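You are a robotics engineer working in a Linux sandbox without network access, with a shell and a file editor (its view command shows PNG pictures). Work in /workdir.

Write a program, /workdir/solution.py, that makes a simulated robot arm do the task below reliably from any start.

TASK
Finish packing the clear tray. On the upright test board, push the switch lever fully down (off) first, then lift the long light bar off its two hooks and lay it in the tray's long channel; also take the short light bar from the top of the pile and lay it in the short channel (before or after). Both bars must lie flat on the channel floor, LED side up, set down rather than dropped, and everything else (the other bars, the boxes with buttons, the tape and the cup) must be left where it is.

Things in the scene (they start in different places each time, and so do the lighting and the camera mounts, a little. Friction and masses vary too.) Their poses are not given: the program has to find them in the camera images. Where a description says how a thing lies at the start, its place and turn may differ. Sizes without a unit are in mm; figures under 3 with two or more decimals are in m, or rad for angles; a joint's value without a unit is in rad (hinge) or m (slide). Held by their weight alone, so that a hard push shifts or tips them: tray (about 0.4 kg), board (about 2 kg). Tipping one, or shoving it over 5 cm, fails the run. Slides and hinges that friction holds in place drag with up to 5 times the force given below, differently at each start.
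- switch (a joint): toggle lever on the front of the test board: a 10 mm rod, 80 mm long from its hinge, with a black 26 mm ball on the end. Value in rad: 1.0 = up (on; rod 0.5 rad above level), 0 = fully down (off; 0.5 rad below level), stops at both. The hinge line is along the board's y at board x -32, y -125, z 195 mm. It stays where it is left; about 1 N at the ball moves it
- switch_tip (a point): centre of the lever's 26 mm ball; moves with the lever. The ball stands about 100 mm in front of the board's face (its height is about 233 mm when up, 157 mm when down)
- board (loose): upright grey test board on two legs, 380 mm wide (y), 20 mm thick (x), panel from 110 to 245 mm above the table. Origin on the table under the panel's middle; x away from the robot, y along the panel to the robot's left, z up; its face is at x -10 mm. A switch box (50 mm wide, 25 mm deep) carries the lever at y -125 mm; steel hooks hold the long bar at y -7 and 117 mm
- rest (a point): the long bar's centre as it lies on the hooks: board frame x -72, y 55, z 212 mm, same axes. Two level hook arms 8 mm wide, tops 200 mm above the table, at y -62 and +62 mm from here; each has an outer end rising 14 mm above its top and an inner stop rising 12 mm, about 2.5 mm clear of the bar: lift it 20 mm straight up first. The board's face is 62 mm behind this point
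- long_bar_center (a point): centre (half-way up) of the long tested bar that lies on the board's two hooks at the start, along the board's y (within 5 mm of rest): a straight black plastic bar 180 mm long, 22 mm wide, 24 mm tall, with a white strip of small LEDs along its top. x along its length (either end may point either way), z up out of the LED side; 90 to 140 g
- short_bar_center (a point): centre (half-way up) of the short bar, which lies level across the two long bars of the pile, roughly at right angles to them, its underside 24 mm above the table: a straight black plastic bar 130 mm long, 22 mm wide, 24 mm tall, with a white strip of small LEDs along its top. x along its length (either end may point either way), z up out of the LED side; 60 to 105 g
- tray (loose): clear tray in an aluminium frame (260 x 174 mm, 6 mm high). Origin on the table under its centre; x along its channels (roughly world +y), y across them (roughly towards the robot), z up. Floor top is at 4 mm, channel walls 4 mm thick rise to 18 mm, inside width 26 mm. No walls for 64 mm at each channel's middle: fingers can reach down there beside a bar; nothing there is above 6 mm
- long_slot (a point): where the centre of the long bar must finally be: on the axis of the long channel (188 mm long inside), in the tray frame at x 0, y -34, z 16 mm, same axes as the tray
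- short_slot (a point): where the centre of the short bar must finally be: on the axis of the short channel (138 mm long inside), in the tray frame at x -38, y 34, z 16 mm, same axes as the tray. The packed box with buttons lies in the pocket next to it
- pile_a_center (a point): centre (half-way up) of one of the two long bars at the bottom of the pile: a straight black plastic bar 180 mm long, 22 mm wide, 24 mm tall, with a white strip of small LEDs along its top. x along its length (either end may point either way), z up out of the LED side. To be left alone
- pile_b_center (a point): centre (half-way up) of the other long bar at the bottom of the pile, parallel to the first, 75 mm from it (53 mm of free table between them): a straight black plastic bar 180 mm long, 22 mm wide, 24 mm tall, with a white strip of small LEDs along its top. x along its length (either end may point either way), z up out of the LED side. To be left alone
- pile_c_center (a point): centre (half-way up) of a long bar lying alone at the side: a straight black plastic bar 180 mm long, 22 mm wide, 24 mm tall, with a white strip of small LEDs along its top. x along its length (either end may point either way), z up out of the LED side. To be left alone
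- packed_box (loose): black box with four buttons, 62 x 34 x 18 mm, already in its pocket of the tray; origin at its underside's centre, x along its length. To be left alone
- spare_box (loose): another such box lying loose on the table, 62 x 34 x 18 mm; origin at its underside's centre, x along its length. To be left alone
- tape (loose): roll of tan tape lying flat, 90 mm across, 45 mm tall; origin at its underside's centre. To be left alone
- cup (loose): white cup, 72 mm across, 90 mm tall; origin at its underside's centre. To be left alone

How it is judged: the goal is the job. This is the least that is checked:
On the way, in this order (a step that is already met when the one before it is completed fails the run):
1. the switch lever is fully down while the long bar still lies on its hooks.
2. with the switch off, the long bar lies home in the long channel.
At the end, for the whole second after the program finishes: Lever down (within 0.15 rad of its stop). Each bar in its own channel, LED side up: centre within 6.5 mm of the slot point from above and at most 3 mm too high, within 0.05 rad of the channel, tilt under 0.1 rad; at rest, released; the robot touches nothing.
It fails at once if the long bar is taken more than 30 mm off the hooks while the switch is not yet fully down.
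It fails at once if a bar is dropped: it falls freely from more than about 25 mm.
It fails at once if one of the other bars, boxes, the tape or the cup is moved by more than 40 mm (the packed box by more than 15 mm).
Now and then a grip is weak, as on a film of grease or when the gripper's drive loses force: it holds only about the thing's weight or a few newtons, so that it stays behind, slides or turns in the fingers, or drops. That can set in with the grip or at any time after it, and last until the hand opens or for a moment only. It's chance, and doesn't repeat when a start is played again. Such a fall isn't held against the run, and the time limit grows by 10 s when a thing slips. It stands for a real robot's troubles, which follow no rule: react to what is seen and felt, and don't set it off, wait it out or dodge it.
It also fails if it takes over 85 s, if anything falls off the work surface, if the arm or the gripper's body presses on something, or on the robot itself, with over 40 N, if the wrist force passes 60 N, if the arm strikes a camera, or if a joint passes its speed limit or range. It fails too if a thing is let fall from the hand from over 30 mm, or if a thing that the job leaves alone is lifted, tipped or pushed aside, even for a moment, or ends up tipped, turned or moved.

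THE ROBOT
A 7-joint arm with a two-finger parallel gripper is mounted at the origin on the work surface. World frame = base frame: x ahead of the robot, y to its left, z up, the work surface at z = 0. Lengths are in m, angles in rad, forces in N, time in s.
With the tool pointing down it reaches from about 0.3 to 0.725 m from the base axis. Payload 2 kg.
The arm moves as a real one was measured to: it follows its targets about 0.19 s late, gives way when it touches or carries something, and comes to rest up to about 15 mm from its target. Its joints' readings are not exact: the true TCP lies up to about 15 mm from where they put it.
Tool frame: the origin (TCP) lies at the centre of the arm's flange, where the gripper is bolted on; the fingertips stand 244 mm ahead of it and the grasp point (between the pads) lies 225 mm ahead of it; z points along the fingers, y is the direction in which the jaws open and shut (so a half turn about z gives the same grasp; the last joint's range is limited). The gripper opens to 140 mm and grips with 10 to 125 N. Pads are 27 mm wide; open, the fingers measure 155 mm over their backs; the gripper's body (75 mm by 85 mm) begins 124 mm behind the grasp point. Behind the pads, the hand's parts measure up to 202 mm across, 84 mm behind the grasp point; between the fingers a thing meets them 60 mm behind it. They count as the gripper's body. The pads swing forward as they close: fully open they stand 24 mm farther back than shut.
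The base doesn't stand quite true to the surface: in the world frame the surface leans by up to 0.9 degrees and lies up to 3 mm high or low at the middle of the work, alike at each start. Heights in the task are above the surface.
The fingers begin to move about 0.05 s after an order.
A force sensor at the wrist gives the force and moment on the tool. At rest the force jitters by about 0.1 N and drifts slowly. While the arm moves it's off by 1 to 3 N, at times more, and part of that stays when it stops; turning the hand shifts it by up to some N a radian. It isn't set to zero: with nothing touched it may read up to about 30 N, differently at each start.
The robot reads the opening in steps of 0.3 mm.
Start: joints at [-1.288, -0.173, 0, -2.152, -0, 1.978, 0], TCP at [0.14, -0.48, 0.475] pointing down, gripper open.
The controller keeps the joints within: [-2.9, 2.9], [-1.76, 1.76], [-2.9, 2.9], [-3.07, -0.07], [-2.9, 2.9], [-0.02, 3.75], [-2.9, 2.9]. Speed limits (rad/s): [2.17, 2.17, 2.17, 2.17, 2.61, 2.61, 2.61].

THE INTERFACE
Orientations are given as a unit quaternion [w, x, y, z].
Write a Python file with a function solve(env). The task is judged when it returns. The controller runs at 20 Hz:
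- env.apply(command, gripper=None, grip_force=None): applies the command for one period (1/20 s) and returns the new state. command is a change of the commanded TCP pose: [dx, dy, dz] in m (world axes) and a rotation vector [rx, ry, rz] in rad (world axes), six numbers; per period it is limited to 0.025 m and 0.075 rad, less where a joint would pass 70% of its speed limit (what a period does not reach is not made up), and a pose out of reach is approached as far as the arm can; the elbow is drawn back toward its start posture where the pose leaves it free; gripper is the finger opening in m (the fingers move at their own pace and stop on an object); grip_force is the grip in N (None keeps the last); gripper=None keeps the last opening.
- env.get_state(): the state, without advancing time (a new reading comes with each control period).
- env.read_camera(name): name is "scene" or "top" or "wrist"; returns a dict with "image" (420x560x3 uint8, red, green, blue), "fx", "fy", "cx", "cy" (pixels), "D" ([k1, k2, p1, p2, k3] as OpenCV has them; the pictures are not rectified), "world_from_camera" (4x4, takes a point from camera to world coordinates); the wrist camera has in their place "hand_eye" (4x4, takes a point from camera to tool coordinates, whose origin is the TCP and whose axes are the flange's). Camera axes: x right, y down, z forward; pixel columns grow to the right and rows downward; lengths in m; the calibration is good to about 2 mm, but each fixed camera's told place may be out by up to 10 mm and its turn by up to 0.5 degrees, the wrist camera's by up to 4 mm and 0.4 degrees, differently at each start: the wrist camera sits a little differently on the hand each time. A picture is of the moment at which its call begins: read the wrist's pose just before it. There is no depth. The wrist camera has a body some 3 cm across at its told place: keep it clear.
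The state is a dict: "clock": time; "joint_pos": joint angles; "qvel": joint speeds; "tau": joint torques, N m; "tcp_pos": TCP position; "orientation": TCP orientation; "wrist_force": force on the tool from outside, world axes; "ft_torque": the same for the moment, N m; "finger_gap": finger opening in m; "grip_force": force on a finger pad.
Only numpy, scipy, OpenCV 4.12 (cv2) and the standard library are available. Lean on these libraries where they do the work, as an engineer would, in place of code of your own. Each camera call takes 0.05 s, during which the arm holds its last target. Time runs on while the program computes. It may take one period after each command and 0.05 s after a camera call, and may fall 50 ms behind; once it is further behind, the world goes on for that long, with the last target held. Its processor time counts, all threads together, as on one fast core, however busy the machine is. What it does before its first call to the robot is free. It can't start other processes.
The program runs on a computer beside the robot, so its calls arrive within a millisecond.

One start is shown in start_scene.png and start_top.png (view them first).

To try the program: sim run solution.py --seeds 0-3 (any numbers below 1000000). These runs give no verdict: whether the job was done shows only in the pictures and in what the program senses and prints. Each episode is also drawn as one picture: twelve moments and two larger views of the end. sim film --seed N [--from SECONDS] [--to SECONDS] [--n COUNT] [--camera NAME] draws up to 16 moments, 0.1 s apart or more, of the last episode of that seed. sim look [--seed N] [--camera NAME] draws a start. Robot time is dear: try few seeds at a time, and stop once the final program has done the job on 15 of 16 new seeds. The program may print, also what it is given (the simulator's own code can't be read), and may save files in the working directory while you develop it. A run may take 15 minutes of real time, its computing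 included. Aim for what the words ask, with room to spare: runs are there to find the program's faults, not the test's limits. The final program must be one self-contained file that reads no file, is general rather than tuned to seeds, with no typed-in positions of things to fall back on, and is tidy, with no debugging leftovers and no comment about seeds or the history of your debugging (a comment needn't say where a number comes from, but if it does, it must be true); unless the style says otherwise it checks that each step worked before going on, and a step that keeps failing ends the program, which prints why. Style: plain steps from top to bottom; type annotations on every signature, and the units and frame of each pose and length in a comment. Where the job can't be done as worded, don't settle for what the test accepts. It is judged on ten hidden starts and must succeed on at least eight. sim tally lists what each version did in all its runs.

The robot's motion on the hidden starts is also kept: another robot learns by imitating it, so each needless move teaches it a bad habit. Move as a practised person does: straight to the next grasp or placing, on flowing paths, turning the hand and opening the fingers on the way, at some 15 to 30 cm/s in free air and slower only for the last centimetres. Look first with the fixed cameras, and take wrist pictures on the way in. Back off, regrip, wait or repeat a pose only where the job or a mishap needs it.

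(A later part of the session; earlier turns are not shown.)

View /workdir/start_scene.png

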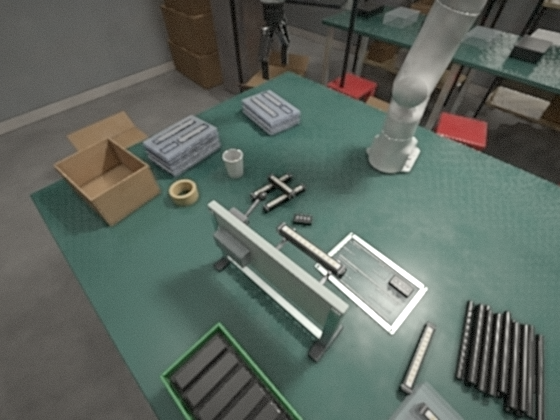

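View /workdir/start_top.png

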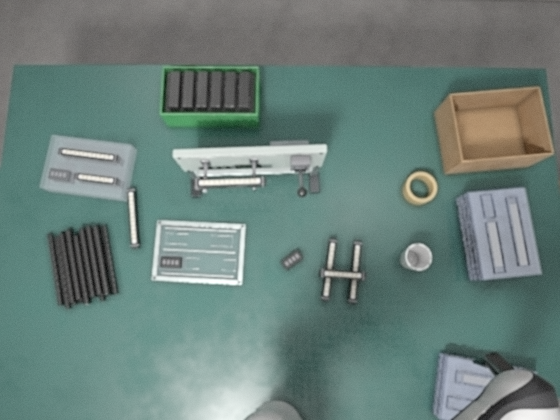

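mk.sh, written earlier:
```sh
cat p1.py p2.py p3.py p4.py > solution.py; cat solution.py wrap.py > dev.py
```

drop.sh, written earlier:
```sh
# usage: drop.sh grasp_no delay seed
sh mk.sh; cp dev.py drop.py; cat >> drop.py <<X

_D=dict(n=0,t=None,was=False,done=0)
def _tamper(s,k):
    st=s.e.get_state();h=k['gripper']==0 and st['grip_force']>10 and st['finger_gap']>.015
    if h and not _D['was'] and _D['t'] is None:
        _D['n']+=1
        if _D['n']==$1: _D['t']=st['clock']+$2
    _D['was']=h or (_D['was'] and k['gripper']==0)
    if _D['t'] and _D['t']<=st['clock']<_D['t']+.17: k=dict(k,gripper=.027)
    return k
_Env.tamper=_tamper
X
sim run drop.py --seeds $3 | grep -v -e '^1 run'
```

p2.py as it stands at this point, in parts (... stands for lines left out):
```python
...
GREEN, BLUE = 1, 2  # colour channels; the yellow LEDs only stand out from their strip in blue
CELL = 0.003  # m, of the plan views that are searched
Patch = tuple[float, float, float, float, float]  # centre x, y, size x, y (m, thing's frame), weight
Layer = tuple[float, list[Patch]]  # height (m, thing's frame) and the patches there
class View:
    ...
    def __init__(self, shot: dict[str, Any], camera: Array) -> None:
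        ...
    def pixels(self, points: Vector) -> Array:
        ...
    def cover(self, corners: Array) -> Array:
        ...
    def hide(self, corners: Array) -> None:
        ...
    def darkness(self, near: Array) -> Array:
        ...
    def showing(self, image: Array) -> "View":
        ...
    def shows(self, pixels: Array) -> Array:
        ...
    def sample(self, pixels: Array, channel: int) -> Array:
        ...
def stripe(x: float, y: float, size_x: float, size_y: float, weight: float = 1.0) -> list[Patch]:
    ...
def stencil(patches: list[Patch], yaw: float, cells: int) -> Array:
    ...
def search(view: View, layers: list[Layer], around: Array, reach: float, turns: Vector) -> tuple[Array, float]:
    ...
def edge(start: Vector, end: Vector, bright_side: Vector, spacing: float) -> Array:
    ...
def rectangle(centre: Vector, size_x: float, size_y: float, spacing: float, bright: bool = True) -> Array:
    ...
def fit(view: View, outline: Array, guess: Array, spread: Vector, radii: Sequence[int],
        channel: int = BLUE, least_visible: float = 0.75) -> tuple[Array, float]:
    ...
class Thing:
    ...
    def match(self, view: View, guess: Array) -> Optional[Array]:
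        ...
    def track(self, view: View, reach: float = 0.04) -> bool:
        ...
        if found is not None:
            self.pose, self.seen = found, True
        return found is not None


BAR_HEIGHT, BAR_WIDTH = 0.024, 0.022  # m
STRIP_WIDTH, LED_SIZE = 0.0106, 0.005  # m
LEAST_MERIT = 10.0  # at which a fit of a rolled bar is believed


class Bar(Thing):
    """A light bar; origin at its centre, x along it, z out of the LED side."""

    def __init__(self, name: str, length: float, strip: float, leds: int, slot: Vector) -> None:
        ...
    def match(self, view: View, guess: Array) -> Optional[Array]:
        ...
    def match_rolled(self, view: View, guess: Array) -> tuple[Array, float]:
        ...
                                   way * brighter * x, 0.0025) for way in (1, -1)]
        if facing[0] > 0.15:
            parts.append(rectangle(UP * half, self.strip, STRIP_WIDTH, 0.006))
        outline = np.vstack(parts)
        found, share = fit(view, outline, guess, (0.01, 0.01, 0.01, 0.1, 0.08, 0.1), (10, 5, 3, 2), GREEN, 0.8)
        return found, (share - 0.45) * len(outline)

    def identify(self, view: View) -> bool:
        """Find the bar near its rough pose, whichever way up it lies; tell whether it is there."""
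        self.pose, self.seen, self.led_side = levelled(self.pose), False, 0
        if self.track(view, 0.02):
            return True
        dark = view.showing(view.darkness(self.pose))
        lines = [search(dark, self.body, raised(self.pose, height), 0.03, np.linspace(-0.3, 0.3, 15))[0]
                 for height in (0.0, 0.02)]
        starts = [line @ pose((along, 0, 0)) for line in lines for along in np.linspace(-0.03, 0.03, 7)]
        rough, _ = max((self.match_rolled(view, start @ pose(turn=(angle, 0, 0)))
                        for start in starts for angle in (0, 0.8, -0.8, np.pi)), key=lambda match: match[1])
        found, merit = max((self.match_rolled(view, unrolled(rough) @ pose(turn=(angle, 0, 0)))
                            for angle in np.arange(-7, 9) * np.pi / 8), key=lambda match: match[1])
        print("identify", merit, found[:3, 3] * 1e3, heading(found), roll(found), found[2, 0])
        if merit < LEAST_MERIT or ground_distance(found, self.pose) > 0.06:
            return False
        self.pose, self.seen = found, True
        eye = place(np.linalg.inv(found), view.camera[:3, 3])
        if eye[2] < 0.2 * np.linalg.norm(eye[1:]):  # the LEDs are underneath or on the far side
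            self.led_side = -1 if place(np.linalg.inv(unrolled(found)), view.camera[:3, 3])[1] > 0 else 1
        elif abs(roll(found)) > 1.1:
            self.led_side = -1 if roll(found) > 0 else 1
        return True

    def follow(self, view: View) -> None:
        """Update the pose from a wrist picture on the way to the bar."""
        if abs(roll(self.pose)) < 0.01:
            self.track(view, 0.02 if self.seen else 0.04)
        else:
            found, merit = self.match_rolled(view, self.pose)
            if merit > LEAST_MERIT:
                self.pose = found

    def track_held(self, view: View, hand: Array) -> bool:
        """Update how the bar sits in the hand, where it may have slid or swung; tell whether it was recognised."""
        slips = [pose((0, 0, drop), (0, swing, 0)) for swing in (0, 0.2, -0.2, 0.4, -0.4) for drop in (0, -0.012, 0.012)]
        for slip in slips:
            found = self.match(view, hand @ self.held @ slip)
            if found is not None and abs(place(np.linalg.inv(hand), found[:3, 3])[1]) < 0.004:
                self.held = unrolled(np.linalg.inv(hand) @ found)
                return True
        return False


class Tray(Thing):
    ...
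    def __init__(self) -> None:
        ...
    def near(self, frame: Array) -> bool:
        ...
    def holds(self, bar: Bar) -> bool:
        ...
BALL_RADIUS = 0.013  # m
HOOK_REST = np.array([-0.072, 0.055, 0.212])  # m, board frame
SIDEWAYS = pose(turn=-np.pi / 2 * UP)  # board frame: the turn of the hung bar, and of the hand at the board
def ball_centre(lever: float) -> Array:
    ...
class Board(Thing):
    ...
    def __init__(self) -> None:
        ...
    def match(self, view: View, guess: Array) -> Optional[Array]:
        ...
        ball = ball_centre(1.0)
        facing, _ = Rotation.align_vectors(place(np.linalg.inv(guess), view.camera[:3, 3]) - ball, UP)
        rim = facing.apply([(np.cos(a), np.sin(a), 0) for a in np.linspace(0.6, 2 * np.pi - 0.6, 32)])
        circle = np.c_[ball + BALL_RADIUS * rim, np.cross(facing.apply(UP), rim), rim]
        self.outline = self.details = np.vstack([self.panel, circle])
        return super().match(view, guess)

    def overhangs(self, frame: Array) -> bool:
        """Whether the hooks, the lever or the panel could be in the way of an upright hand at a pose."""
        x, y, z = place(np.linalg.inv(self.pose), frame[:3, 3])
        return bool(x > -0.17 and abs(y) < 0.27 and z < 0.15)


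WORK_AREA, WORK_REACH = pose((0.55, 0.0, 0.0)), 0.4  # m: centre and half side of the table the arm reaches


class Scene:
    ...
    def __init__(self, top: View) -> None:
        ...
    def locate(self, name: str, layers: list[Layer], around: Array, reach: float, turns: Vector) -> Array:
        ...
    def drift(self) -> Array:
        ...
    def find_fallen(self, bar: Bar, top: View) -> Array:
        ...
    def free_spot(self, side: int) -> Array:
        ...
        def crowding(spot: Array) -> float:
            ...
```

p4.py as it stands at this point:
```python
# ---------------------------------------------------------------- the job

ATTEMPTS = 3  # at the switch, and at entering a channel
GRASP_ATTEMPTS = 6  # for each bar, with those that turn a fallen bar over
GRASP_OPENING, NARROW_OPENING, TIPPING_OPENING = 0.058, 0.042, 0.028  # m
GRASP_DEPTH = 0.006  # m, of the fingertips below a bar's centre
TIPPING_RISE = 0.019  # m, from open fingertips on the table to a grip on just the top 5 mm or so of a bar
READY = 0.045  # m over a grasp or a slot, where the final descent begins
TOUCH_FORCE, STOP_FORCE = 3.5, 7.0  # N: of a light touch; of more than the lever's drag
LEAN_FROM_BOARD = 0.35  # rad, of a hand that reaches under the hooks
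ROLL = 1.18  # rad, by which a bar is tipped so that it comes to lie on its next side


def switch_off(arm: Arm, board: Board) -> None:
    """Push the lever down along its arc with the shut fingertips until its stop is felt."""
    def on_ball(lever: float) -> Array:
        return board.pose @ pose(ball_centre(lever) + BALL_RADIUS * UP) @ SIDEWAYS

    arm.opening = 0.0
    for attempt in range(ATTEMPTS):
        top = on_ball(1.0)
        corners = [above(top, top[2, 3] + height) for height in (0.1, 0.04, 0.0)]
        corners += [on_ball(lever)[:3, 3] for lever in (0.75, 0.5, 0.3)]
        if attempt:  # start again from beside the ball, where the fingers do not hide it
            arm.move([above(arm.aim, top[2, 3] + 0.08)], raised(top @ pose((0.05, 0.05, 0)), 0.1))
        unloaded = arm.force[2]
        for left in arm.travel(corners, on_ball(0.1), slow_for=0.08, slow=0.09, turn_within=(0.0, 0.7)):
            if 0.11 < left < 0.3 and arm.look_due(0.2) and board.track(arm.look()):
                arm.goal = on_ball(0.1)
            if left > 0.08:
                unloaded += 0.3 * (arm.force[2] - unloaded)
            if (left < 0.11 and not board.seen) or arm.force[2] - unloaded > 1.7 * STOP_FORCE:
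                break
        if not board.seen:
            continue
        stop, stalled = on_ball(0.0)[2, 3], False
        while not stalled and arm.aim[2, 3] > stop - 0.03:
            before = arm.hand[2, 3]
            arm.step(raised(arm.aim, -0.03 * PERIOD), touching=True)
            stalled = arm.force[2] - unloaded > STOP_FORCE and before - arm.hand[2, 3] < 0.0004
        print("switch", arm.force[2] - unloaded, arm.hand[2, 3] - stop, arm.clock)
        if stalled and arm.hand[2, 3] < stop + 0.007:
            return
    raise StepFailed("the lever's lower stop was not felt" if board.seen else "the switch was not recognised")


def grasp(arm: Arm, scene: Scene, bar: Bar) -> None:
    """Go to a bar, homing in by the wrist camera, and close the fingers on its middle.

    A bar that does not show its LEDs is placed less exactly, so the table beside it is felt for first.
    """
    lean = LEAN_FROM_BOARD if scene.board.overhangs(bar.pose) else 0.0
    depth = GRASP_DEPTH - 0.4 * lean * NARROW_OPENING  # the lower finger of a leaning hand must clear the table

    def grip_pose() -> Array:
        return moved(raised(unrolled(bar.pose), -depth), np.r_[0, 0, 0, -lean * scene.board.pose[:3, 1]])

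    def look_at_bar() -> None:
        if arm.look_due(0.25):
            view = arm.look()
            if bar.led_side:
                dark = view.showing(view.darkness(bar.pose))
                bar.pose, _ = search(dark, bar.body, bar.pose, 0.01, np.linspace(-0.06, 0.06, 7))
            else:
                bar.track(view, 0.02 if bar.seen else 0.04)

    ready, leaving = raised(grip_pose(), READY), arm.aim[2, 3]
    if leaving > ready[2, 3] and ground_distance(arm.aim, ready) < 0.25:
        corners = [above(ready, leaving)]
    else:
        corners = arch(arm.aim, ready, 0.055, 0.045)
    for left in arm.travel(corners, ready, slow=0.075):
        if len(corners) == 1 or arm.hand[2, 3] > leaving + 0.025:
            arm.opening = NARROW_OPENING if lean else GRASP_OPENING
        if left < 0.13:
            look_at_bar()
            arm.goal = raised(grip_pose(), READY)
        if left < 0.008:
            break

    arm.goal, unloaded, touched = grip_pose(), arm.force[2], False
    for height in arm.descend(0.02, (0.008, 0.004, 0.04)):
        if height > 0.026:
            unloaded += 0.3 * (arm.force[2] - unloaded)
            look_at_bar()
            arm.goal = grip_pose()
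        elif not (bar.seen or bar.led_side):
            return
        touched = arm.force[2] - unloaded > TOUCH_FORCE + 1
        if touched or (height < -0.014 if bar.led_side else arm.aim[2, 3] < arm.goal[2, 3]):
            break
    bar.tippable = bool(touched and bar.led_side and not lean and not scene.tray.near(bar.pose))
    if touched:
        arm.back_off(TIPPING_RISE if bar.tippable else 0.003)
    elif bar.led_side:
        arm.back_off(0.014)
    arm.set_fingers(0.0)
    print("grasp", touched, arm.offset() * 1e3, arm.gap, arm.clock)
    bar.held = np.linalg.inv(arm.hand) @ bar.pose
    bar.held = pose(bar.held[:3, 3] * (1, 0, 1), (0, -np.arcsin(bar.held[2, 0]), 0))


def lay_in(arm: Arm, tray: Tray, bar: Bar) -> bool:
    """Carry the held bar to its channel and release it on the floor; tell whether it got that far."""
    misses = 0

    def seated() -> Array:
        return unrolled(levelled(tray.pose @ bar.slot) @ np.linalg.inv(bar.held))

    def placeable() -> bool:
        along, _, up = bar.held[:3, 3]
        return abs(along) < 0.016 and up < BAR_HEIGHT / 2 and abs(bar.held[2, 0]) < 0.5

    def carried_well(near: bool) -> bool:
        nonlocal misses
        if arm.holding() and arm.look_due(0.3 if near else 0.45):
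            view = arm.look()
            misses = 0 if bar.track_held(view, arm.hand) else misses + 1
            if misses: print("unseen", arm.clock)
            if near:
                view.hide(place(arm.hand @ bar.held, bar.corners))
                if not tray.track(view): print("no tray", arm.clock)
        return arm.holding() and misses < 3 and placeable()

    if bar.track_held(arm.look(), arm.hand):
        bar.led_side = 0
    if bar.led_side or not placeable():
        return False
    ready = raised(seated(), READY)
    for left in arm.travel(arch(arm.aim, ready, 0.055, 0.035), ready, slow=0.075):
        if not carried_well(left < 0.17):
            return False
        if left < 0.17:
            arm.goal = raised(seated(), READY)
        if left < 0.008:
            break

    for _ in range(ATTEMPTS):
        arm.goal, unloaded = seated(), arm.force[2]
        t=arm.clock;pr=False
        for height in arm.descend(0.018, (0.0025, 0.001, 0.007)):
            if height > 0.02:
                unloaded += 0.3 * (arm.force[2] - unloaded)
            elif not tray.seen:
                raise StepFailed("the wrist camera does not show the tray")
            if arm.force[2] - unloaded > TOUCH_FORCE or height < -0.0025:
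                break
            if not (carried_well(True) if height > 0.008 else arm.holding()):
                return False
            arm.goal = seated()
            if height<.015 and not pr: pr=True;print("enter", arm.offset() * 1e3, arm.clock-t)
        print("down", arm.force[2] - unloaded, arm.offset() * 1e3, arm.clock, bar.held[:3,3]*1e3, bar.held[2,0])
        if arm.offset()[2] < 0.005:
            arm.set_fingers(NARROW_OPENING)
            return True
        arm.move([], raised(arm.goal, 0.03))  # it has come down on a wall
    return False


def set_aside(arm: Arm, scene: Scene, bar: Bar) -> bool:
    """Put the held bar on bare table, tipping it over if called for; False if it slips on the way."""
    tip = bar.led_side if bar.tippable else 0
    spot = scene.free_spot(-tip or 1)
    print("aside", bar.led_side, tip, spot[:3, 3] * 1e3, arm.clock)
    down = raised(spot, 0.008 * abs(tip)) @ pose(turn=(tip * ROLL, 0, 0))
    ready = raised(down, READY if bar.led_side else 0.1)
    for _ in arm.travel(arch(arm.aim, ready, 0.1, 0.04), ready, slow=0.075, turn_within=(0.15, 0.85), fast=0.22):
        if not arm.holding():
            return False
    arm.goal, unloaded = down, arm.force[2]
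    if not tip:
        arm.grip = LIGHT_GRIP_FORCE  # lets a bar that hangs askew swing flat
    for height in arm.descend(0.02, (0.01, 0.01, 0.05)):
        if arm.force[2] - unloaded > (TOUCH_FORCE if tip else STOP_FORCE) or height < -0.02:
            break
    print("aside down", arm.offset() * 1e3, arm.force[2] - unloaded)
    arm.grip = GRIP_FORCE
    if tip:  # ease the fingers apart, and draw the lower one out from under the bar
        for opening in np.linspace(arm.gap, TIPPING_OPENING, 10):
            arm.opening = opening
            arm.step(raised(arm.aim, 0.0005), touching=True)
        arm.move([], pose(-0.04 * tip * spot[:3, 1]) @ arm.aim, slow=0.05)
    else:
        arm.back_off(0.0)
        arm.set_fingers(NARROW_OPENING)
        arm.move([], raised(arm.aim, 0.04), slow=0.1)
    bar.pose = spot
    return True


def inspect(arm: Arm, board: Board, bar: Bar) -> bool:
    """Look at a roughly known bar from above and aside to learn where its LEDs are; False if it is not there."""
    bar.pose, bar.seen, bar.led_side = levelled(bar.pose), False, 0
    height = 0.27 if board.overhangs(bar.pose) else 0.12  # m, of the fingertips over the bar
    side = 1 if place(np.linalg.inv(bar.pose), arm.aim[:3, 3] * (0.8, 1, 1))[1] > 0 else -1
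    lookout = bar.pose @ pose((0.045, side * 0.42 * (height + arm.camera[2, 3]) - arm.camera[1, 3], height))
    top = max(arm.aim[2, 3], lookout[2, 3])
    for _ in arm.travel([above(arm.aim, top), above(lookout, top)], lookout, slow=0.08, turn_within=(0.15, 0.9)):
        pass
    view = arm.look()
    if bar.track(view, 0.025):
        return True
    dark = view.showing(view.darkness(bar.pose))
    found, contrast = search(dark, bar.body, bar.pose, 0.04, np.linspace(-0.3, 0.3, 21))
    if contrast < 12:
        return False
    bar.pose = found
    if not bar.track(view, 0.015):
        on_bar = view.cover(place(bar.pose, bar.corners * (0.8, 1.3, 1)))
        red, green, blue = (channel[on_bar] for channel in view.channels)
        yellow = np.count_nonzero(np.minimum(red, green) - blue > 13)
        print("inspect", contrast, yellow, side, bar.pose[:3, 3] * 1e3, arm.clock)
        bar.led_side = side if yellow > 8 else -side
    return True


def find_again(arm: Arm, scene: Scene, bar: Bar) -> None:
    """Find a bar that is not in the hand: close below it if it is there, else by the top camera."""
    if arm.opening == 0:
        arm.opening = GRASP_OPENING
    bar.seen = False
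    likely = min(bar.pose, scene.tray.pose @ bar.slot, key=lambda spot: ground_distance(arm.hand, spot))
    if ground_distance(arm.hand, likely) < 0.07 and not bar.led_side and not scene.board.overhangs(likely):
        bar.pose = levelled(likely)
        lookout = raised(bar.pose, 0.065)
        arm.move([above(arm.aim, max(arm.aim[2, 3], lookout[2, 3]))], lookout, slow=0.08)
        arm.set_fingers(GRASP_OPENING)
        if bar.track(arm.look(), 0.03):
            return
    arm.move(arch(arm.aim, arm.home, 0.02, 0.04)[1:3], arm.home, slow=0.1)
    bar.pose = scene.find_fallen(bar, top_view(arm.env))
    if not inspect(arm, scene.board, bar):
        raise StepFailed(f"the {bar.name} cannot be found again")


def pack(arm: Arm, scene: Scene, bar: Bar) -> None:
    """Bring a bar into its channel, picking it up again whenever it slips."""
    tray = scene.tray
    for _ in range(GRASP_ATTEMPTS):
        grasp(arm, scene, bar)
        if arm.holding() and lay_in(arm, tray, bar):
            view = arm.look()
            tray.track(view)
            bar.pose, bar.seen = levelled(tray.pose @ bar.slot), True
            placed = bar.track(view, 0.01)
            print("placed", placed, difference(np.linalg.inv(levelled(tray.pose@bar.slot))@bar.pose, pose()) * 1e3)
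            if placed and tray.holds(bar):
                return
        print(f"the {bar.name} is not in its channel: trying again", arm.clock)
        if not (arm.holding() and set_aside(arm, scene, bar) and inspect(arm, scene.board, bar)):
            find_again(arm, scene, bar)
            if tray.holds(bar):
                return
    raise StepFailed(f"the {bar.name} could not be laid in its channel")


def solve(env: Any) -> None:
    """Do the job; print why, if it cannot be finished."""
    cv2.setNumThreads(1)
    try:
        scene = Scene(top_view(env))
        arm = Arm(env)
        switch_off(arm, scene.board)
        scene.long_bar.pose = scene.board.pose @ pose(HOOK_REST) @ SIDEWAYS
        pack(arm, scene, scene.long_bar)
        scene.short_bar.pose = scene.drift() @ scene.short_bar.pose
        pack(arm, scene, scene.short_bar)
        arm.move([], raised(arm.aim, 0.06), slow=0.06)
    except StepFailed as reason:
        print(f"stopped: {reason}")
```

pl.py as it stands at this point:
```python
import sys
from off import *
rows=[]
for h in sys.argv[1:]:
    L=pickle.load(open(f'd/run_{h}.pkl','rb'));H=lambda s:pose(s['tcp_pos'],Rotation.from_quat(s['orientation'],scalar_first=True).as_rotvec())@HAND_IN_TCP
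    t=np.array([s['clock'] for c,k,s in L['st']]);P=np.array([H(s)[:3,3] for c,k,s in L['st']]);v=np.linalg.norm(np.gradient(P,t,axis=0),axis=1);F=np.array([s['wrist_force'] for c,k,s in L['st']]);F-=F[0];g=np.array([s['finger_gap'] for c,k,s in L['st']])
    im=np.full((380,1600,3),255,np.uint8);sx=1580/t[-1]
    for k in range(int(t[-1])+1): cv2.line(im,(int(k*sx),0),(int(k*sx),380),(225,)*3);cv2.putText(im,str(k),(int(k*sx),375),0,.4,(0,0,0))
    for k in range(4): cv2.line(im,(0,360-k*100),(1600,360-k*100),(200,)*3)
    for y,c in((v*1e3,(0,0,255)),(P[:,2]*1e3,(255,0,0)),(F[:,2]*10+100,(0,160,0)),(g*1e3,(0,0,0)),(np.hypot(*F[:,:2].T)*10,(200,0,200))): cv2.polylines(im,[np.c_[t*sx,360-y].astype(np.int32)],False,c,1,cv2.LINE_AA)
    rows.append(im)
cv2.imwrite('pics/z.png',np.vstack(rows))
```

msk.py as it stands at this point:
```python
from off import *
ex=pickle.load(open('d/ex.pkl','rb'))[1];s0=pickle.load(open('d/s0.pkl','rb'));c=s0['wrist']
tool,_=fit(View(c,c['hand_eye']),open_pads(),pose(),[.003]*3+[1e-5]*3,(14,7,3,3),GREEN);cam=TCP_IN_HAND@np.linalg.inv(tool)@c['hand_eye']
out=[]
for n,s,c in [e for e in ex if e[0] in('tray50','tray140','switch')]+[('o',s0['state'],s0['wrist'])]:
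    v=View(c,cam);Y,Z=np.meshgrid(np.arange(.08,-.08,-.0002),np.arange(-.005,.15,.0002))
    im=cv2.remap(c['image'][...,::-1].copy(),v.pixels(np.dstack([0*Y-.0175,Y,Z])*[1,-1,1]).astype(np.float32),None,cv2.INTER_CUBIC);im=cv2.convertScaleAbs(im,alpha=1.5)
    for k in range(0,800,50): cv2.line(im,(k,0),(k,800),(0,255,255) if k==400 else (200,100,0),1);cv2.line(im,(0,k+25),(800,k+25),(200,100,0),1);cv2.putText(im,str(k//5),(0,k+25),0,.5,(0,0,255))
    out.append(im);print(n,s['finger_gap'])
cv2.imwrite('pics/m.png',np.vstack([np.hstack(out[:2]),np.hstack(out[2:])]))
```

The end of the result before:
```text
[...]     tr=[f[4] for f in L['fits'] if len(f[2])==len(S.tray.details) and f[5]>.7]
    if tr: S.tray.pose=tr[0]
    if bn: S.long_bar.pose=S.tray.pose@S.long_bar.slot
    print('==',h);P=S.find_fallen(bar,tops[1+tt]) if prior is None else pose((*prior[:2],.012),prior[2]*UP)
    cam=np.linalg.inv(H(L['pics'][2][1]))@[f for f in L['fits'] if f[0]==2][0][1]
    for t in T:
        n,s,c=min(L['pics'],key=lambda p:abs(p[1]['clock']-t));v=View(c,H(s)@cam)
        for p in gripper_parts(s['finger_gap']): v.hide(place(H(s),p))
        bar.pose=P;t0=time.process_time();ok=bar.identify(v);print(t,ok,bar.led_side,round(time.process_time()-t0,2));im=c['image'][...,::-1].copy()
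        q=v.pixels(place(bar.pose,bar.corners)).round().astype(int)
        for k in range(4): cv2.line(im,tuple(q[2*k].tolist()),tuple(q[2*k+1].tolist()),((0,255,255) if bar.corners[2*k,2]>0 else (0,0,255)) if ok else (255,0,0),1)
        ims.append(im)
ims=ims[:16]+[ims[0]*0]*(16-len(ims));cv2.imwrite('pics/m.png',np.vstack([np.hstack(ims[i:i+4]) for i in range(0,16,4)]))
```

```bash
cd /workdir && cp p2.py p2.bak && cp p4.py p4.bak && python3 - <<'E'
s=open('p2.py').read()
a=s.index('    def identify(self');b=s.index('    def track_held(')
s=s[:a]+'''    def identify(self, view: View) -> bool:
        """Find the bar near its rough pose, whichever way up it lies; tell whether it is there."""
        self.pose, self.seen, self.led_side = levelled(self.pose), False, 0
        if self.track(view, 0.025):
            return True
        dark = view.showing(view.darkness(self.pose))
        lines = [search(dark, self.body, raised(self.pose, height), 0.03, np.linspace(-0.3, 0.3, 15))[0]
                 for height in (0.0, 0.02)]
        starts = [line @ pose((along, 0, 0)) for line in lines for along in np.linspace(-0.03, 0.03, 7)]
        rough, _ = max((self.match_rolled(view, start @ pose(turn=(angle, 0, 0)))
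                        for start in starts for angle in (0, 0.8, -0.8, np.pi)), key=lambda match: match[1])
        found, merit = max((self.match_rolled(view, unrolled(rough) @ pose(turn=(angle, 0, 0)))
                            for angle in np.arange(-7, 9) * np.pi / 8), key=lambda match: match[1])
        print("identify", merit, found[:3, 3] * 1e3, heading(found), roll(found), found[2, 0])
        astray = abs(place(np.linalg.inv(self.pose), found[:3, 3])[1]) > (0.04 if self.fallen() else 0.015)
        if merit < LEAST_MERIT or astray:
            return self.track(view, 0.07)
        self.pose = found
        self.seen = merit > STRIP_MERIT and abs(roll(found)) < np.pi / 4
        if not self.seen:
            red, green, blue = (channel[view.cover(place(found, self.corners * (0.8, 1, 1)))] for channel in view.channels)
            leds_show = np.count_nonzero(np.minimum(red, green) - blue > 13) > 8
            near_side = 1 if place(np.linalg.inv(unrolled(found)), view.camera[:3, 3])[1] > 0 else -1
            self.led_side = near_side if leds_show else -near_side
        return True

    def follow(self, view: View) -> None:
        """Update the pose from a wrist picture on the way to the bar."""
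        if self.led_side or abs(roll(self.pose)) > 0.1:
            found, merit = self.match_rolled(view, self.pose)
            if merit > LEAST_MERIT:
                self.pose = found
        else:
            self.track(view, 0.02 if self.seen else 0.04)

    def fallen(self) -> bool:
        """Whether the bar lies down on the table or on the things there, rather than on the hooks."""
        return bool(self.pose[2, 3] < 0.1)

'''+s[b:]
s=s.replace('''LEAST_MERIT = 10.0  # at which a fit of a rolled bar is believed''','''LEAST_MERIT, STRIP_MERIT = 10.0, 50.0  # of a fit to a rolled bar: to believe its place; its roll as well''')
s=s.replace('fallen(self) -> bool','lies_low(self) -> bool').replace('self.fallen()','self.lies_low()')
s=s.replace('''    def overhangs(self, frame: Array) -> bool:
        """Whether the hooks, the lever or the panel could be in the way of an upright hand at a pose."""
        x, y, z = place(np.linalg.inv(self.pose), frame[:3, 3])
        return bool(x > -0.17 and''','''    def overhangs(self, frame: Array, within: float = 0.17) -> bool:
        """Whether a pose lies below the hooks and less than within (m) in front of the board, or behind it."""
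        x, y, z = place(np.linalg.inv(self.pose), frame[:3, 3])
        return bool(x > -within and''')
open('p2.py','w').write(s)

s=open('p4.py').read()
a=s.index('    lean = LEAN_FROM_BOARD if');b=s.index('    ready, leaving =')
s=s[:a]+'''    if scene.board.overhangs(bar.pose, 0.05):
        raise StepFailed(f"the {bar.name} has fallen under the board, out of the hand's reach")
    lean = LEAN_FROM_BOARD if scene.board.overhangs(bar.pose) else 0.0
    depth = GRASP_DEPTH - 0.4 * lean * NARROW_OPENING  # the lower finger of a leaning hand must clear the table
    feel = bool(bar.led_side) and bar.lies_low()

    def grip_pose() -> Array:
        middle = levelled(bar.pose) if bar.led_side else unrolled(bar.pose)
        middle[2, 3] = max(middle[2, 3], BAR_HEIGHT / 2) if feel else middle[2, 3]
        return moved(raised(middle, -depth), np.r_[0, 0, 0, -lean * scene.board.pose[:3, 1]])

    def look_at_bar() -> None:
        if arm.look_due(0.25):
            bar.follow(arm.look())

'''+s[b:]
s=s.replace("if touched or (height < -0.014 if bar.led_side else arm.aim[2, 3] < arm.goal[2, 3]):","if touched or (arm.hand[2, 3] < -0.015 if feel else arm.aim[2, 3] < arm.goal[2, 3]):")
s=s.replace('''    bar.tippable = bool(touched and bar.led_side and not lean and not scene.tray.near(bar.pose))
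    if touched:
        arm.back_off(TIPPING_RISE if bar.tippable else 0.003)
    elif bar.led_side:
        arm.back_off(0.014)
''','''    bar.tippable = feel and arm.hand[2, 3] < 0.01 and not lean and not scene.tray.near(bar.pose)
    if touched or feel:
        arm.back_off(TIPPING_RISE if bar.tippable else 0.003)
''')
a=s.index('    bar.pose, bar.seen, bar.led_side = levelled(bar.pose), False, 0\n    height');b=s.index('def find_again')
s=s[:a]+'''    level, overhung = levelled(bar.pose), board.overhangs(bar.pose)
    height = 0.27 if overhung else 0.12  # m, of the fingertips over the bar
    towards = -board.pose[:3, 0] if overhung else arm.aim[:3, 3] * (0.8, 1, 1) - level[:3, 3]
    side = 1 if towards @ level[:3, 1] > 0 else -1
    lookout = level @ pose((0.045, side * 0.42 * (height + arm.camera[2, 3]) - arm.camera[1, 3], height))
    top = max(arm.aim[2, 3], lookout[2, 3])
    for _ in arm.travel([above(arm.aim, top), above(lookout, top)], lookout, slow=0.08, turn_within=(0.15, 0.9)):
        pass
    return bar.identify(arm.look())


'''+s[b:]
s=s.replace('''        if bar.track(arm.look(), 0.03):
            return''','''        if bar.identify(arm.look()) and bar.seen:
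            return''')
open('p4.py','w').write(s)
E
sh mk.sh; python3 t2.py
```

```text
== ac42bd
fallen 13.64845085144043 [625.  60.  12.] 0.54
identify -9.3 [638.388  61.115  10.174] -2.570265106705536 1.5576357223653434 0.010284468590759446
15.92 False 0 0.23
identify 2.700000000000001 [673.936  85.197  26.247] -2.5722989152662823 -2.011574835811461 0.04756827928117637
17.32 True 0 0.24
identify 3.6999999999999975 [681.5    92.62   21.965] -2.5705003979282033 -2.731053129077262 0.025966750022648748
17.57 True 0 0.24
== ac42bd
fallen 28.685405731201172 [658. 105.  12.] 1.4999999999999998
identify 41.8 [658.925 103.422  15.003] -1.6561235394356173 -2.496954682724601 0.050362772444088835
26.57 True 1 0.24
== 82fab2
fallen 3.9900031089782715 [ 682. -126.   12.] 1.7999999999999998
identify 71.04088050314466 [660.793 114.359 220.249] -1.4851559447904763 -0.6011399037204292 0.0024821799212904746
10.93 True 0 0.23
identify 13.400000000000002 [680.362  89.386 215.431] -1.4681362123287418 0.584648063299916 -0.019909909221857043
16.93 False 0 0.22
identify 65.89037433155079 [661.273 114.246 218.047] -1.4870414109066468 -0.6044733968212612 -0.0012946919196842371
18.08 True 0 0.22
== 82fab2
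fallen 3.621030330657959 [ 682. -123.   12.] 1.7999999999999998
== c8adea
fallen 21.115867614746094 [ 508. -120.   12.] 1.56
identify 13.799999999999997 [ 501.825 -126.487   34.763] -1.5794467668308976 -2.7908038836427274 0.025647159812175767
23.43 True 1 0.2
identify -2.8349206349206373 [ 531.581 -120.723   -0.299] -1.6342222746369126 -2.842882055103941 -0.02514831791804395
24.23 False 0 0.2
== c8adea
fallen 16.607460021972656 [265. 225.  12.] 0.17999999999999997
identify 12.049999999999997 [279.289 235.38   27.134] 0.07562997012913045 -1.6844264977070247 -0.012296261727479756
39.62 True -1 0.21
== 9a185d
fallen 16.498210906982422 [358. 195.  12.] 0.72
identify 4.399999999999996 [367.097 189.206 -17.377] 0.5055001443710195 -0.12913626418950105 0.05465446326524909
18.33 False 0 0.23
== 9a185d
identify 46.45 [278.08  326.054   8.357] 0.8967011713059022 1.506086648059666 0.01682111944489081
29.18 True -1 0.21
== 7b73e1
identify 24.176811594202896 [ 303.466 -102.236   16.58 ] -0.39067090704312857 2.40255923135172 -0.076262210444876
29.53 True -1 0.2
identify 11.799999999999999 [299.45  -85.835  36.753] -0.2957517797840438 -1.252552983474288 0.061708391999280646
42.08 True 1 0.2
== 34ae43
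fallen 31.755199432373047 [448.  15.  12.] 1.68
```

```bash
cd /workdir && python3 - <<'E'
s=open('p2.py').read()
s=s.replace('''        lines = [search(dark, self.body, raised(self.pose, height), 0.03, np.linspace(-0.3, 0.3, 15))[0]
                 for height in (0.0, 0.02)]
        starts = [line @ pose((along, 0, 0)) for line in lines for''','''        lines = [search(dark, self.body, raised(self.pose, height), 0.035, np.linspace(-0.3, 0.3, 15))
                 for height in (0.0, 0.02)]
        starts = [line @ pose((along, 0, 0)) for line, _ in lines for''')
s=s.replace('''            return self.track(view, 0.07)
        self.pose = found
''','''            (found, contrast), merit = lines[0], 0.0
            if self.track(view, 0.07) or contrast < 12 or not self.lies_low():
                return self.seen
        self.pose = found
''')
open('p2.py','w').write(s)
E
sh mk.sh; python3 t2.py | grep -v identify; sh drop.sh 1 0.65 10;  sh drop.sh 2 0.8 11; sh drop.sh 1 0.95 9
```

```text
== ac42bd
fallen 13.64845085144043 [625.  60.  12.] 0.54
15.92 True 1 0.23
17.32 True 0 0.24
17.57 True 0 0.24
== ac42bd
fallen 28.685405731201172 [658. 105.  12.] 1.4999999999999998
26.57 True 1 0.22
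== 82fab2
fallen 3.9900031089782715 [ 682. -126.   12.] 1.7999999999999998
10.93 True 0 0.23
16.93 False 0 0.23
18.08 True 0 0.23
== 82fab2
fallen 3.621030330657959 [ 682. -123.   12.] 1.7999999999999998
== c8adea
fallen 21.115867614746094 [ 508. -120.   12.] 1.56
23.43 True -1 0.22
24.23 True -1 0.21
== c8adea
fallen 16.607460021972656 [265. 225.  12.] 0.17999999999999997
39.62 True -1 0.22
== 9a185d
fallen 16.498210906982422 [358. 195.  12.] 0.72
18.33 True -1 0.24
== 9a185d
29.18 True -1 0.23
== 7b73e1
29.53 True -1 0.21
42.08 True 1 0.2
== 34ae43
fallen 31.755199432373047 [448.  15.  12.] 1.68
seed 10: ran (31.54 s, 0.69 s of it while the program computed)
  peaks (forces smoothed over 0.04 s; joint_speed as a share of its limit): {'wrist_N': 10.47, 'joint_speed': 0.35}
  printed:
    switch 7.080009172652829 -0.0034207628821348035 5.3083
    the long bar is not in its channel: trying again 7.9083
    identify 75.14647887323942 [657.7 114.2 214.9] -1.4833602526058658 0.03884253183833538 -0.004934134699071833
    grasp False [ 0.2 -0.7  0.3 -0.1] 0.019592 11.0583
    unseen 11.9583
    the long bar is not in its channel: trying again 12.0583
    identify 79.35862068965517 [654.6 118.4 214.8] -1.4891200745782593 -0.0073388141699522414 -0.00030011731249356285
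    grasp False [-1.  -0.   1.9  0.1] 0.019592 15.4
    enter [ 0.6 -0.5 14.3 -0.2] 2.3999999999999986
    down 6.078433241996786 [ 0.6  0.2  2.3 -2.6] 20.4 [ 0.4 -0.5  5. ] 0.002083891124092379
    placed True [0.1 1.4 0.2 0.  0.  3. ]
    grasp False [ 0.   1.4 -0.   0. ] 0.019592 24.8
    enter [ 0.3  0.2 14.4 -1. ] 1.5
    down 6.988926053542903 [ 0.2 -0.1  0.8 -0.6] 29.15 [-0.1 -0.4  4.6] 7.392403215938257e-06
    placed True [ 0.3  0.6 -0.6  0.  -0.   3.7]
    log 82fab2 t 30.15
seed 10 drawn, picture: /workdir/pics/film_33_10.png
seed 11: ran (36.75 s, 0.65 s of it while the program computed)
  peaks (forces smoothed over 0.04 s; joint_speed as a share of its limit): {'wrist_N': 31.76, 'joint_speed': 0.51}
  printed:
    switch 7.26099381044121 -0.0044547454313202395 5.1417
    grasp False [ 0.5 -0.7  0.3 -0.2] 0.019592 8.7417
    enter [ 1.1  0.  14.4 -1.9] 1.5
    down 9.461670578682748 [ 0.8  0.6  1.  -2.4] 13.0917 [-1.3 -0.5  6.7] -0.00038874705713290805
    placed True [ 0.8  1.7 -1.7  0.  -0.  -2.5]
    grasp False [-0.1  1.3 -0.4  0.2] 0.019592 17.6917
    the short bar is not in its channel: trying again 18.7917
    fallen 20.56011199951172 [ 508. -120.   12.] 1.56
    identify -3.2000000000000015 [ 524.7 -133.3   39.2] -1.5500695970332643 -2.4721376060745994 0.023564583098466665
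    grasp True [-0.3  2.3 -0.1  0.6] 0.0 27.0167
    the short bar is not in its channel: trying again 27.0167
    fallen 21.060131072998047 [ 511. -117.   12.] 1.3199999999999998
    identify -9.2 [ 537.7 -130.    17.6] -1.8832121806307018 -1.1788261075971114 -0.010249892881149913
    stopped: the hand has run into something
    log c8adea t 35.3917
seed 11 drawn, picture: /workdir/pics/film_34_11.png
seed 9: ran (16.72 s, 0.42 s of it while the program computed)
  peaks (forces smoothed over 0.04 s; joint_speed as a share of its limit): {'wrist_N': 12.24, 'joint_speed': 0.4}
  printed:
    switch 8.090452638401025 0.0018359443740839088 5.025
    grasp False [ 1.6 -0.6  2.  -6.5] 0.019275999999999998 8.425
    the long bar is not in its channel: trying again 9.675
    fallen 5.623391151428223 [ 673. -150.   12.] 1.74
    identify 2.700000000000001 [692.5 -44.4 197.4] -1.4985835213476142 -1.374082591571153 -0.03463798613377315
    stopped: the long bar cannot be found again
    log ac42bd t 15.425
seed 9 drawn, picture: /workdir/pics/film_35_9.png
```

View /workdir/pics/film_34_11.png

View /workdir/pics/film_35_9.png

```bash
cd /workdir && cat > sh.py <<'E'
import pickle,sys,cv2,numpy as np
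ims=[]
for a in sys.argv[1:]:
    h,t=a.split(':');L=pickle.load(open(f'd/run_{h}.pkl','rb'))
    if t[0]=='T': n,s,c=[p for p in L['pics'] if p[0]=='top'][int(t[1:])]
    else: n,s,c=min([p for p in L['pics'] if p[0]=='wrist'],key=lambda p:abs(p[1]['clock']-float(t)))
    ims.append(cv2.putText(c['image'][...,::-1].copy(),'%s %.2f'%(h,s['clock']),(5,15),0,.5,(0,0,255)))
ims+=[ims[0]*0]*(-len(ims)%3);cv2.imwrite('pics/m.png',np.vstack([np.hstack(ims[i:i+3]) for i in range(0,len(ims),3)]))
E
python3 sh.py c8adea:T1 c8adea:23.2 c8adea:24.3 c8adea:T2 c8adea:33 c8adea:34 ac42bd:T0 ac42bd:T1 ac42bd:15.3
```

View /workdir/pics/m.png

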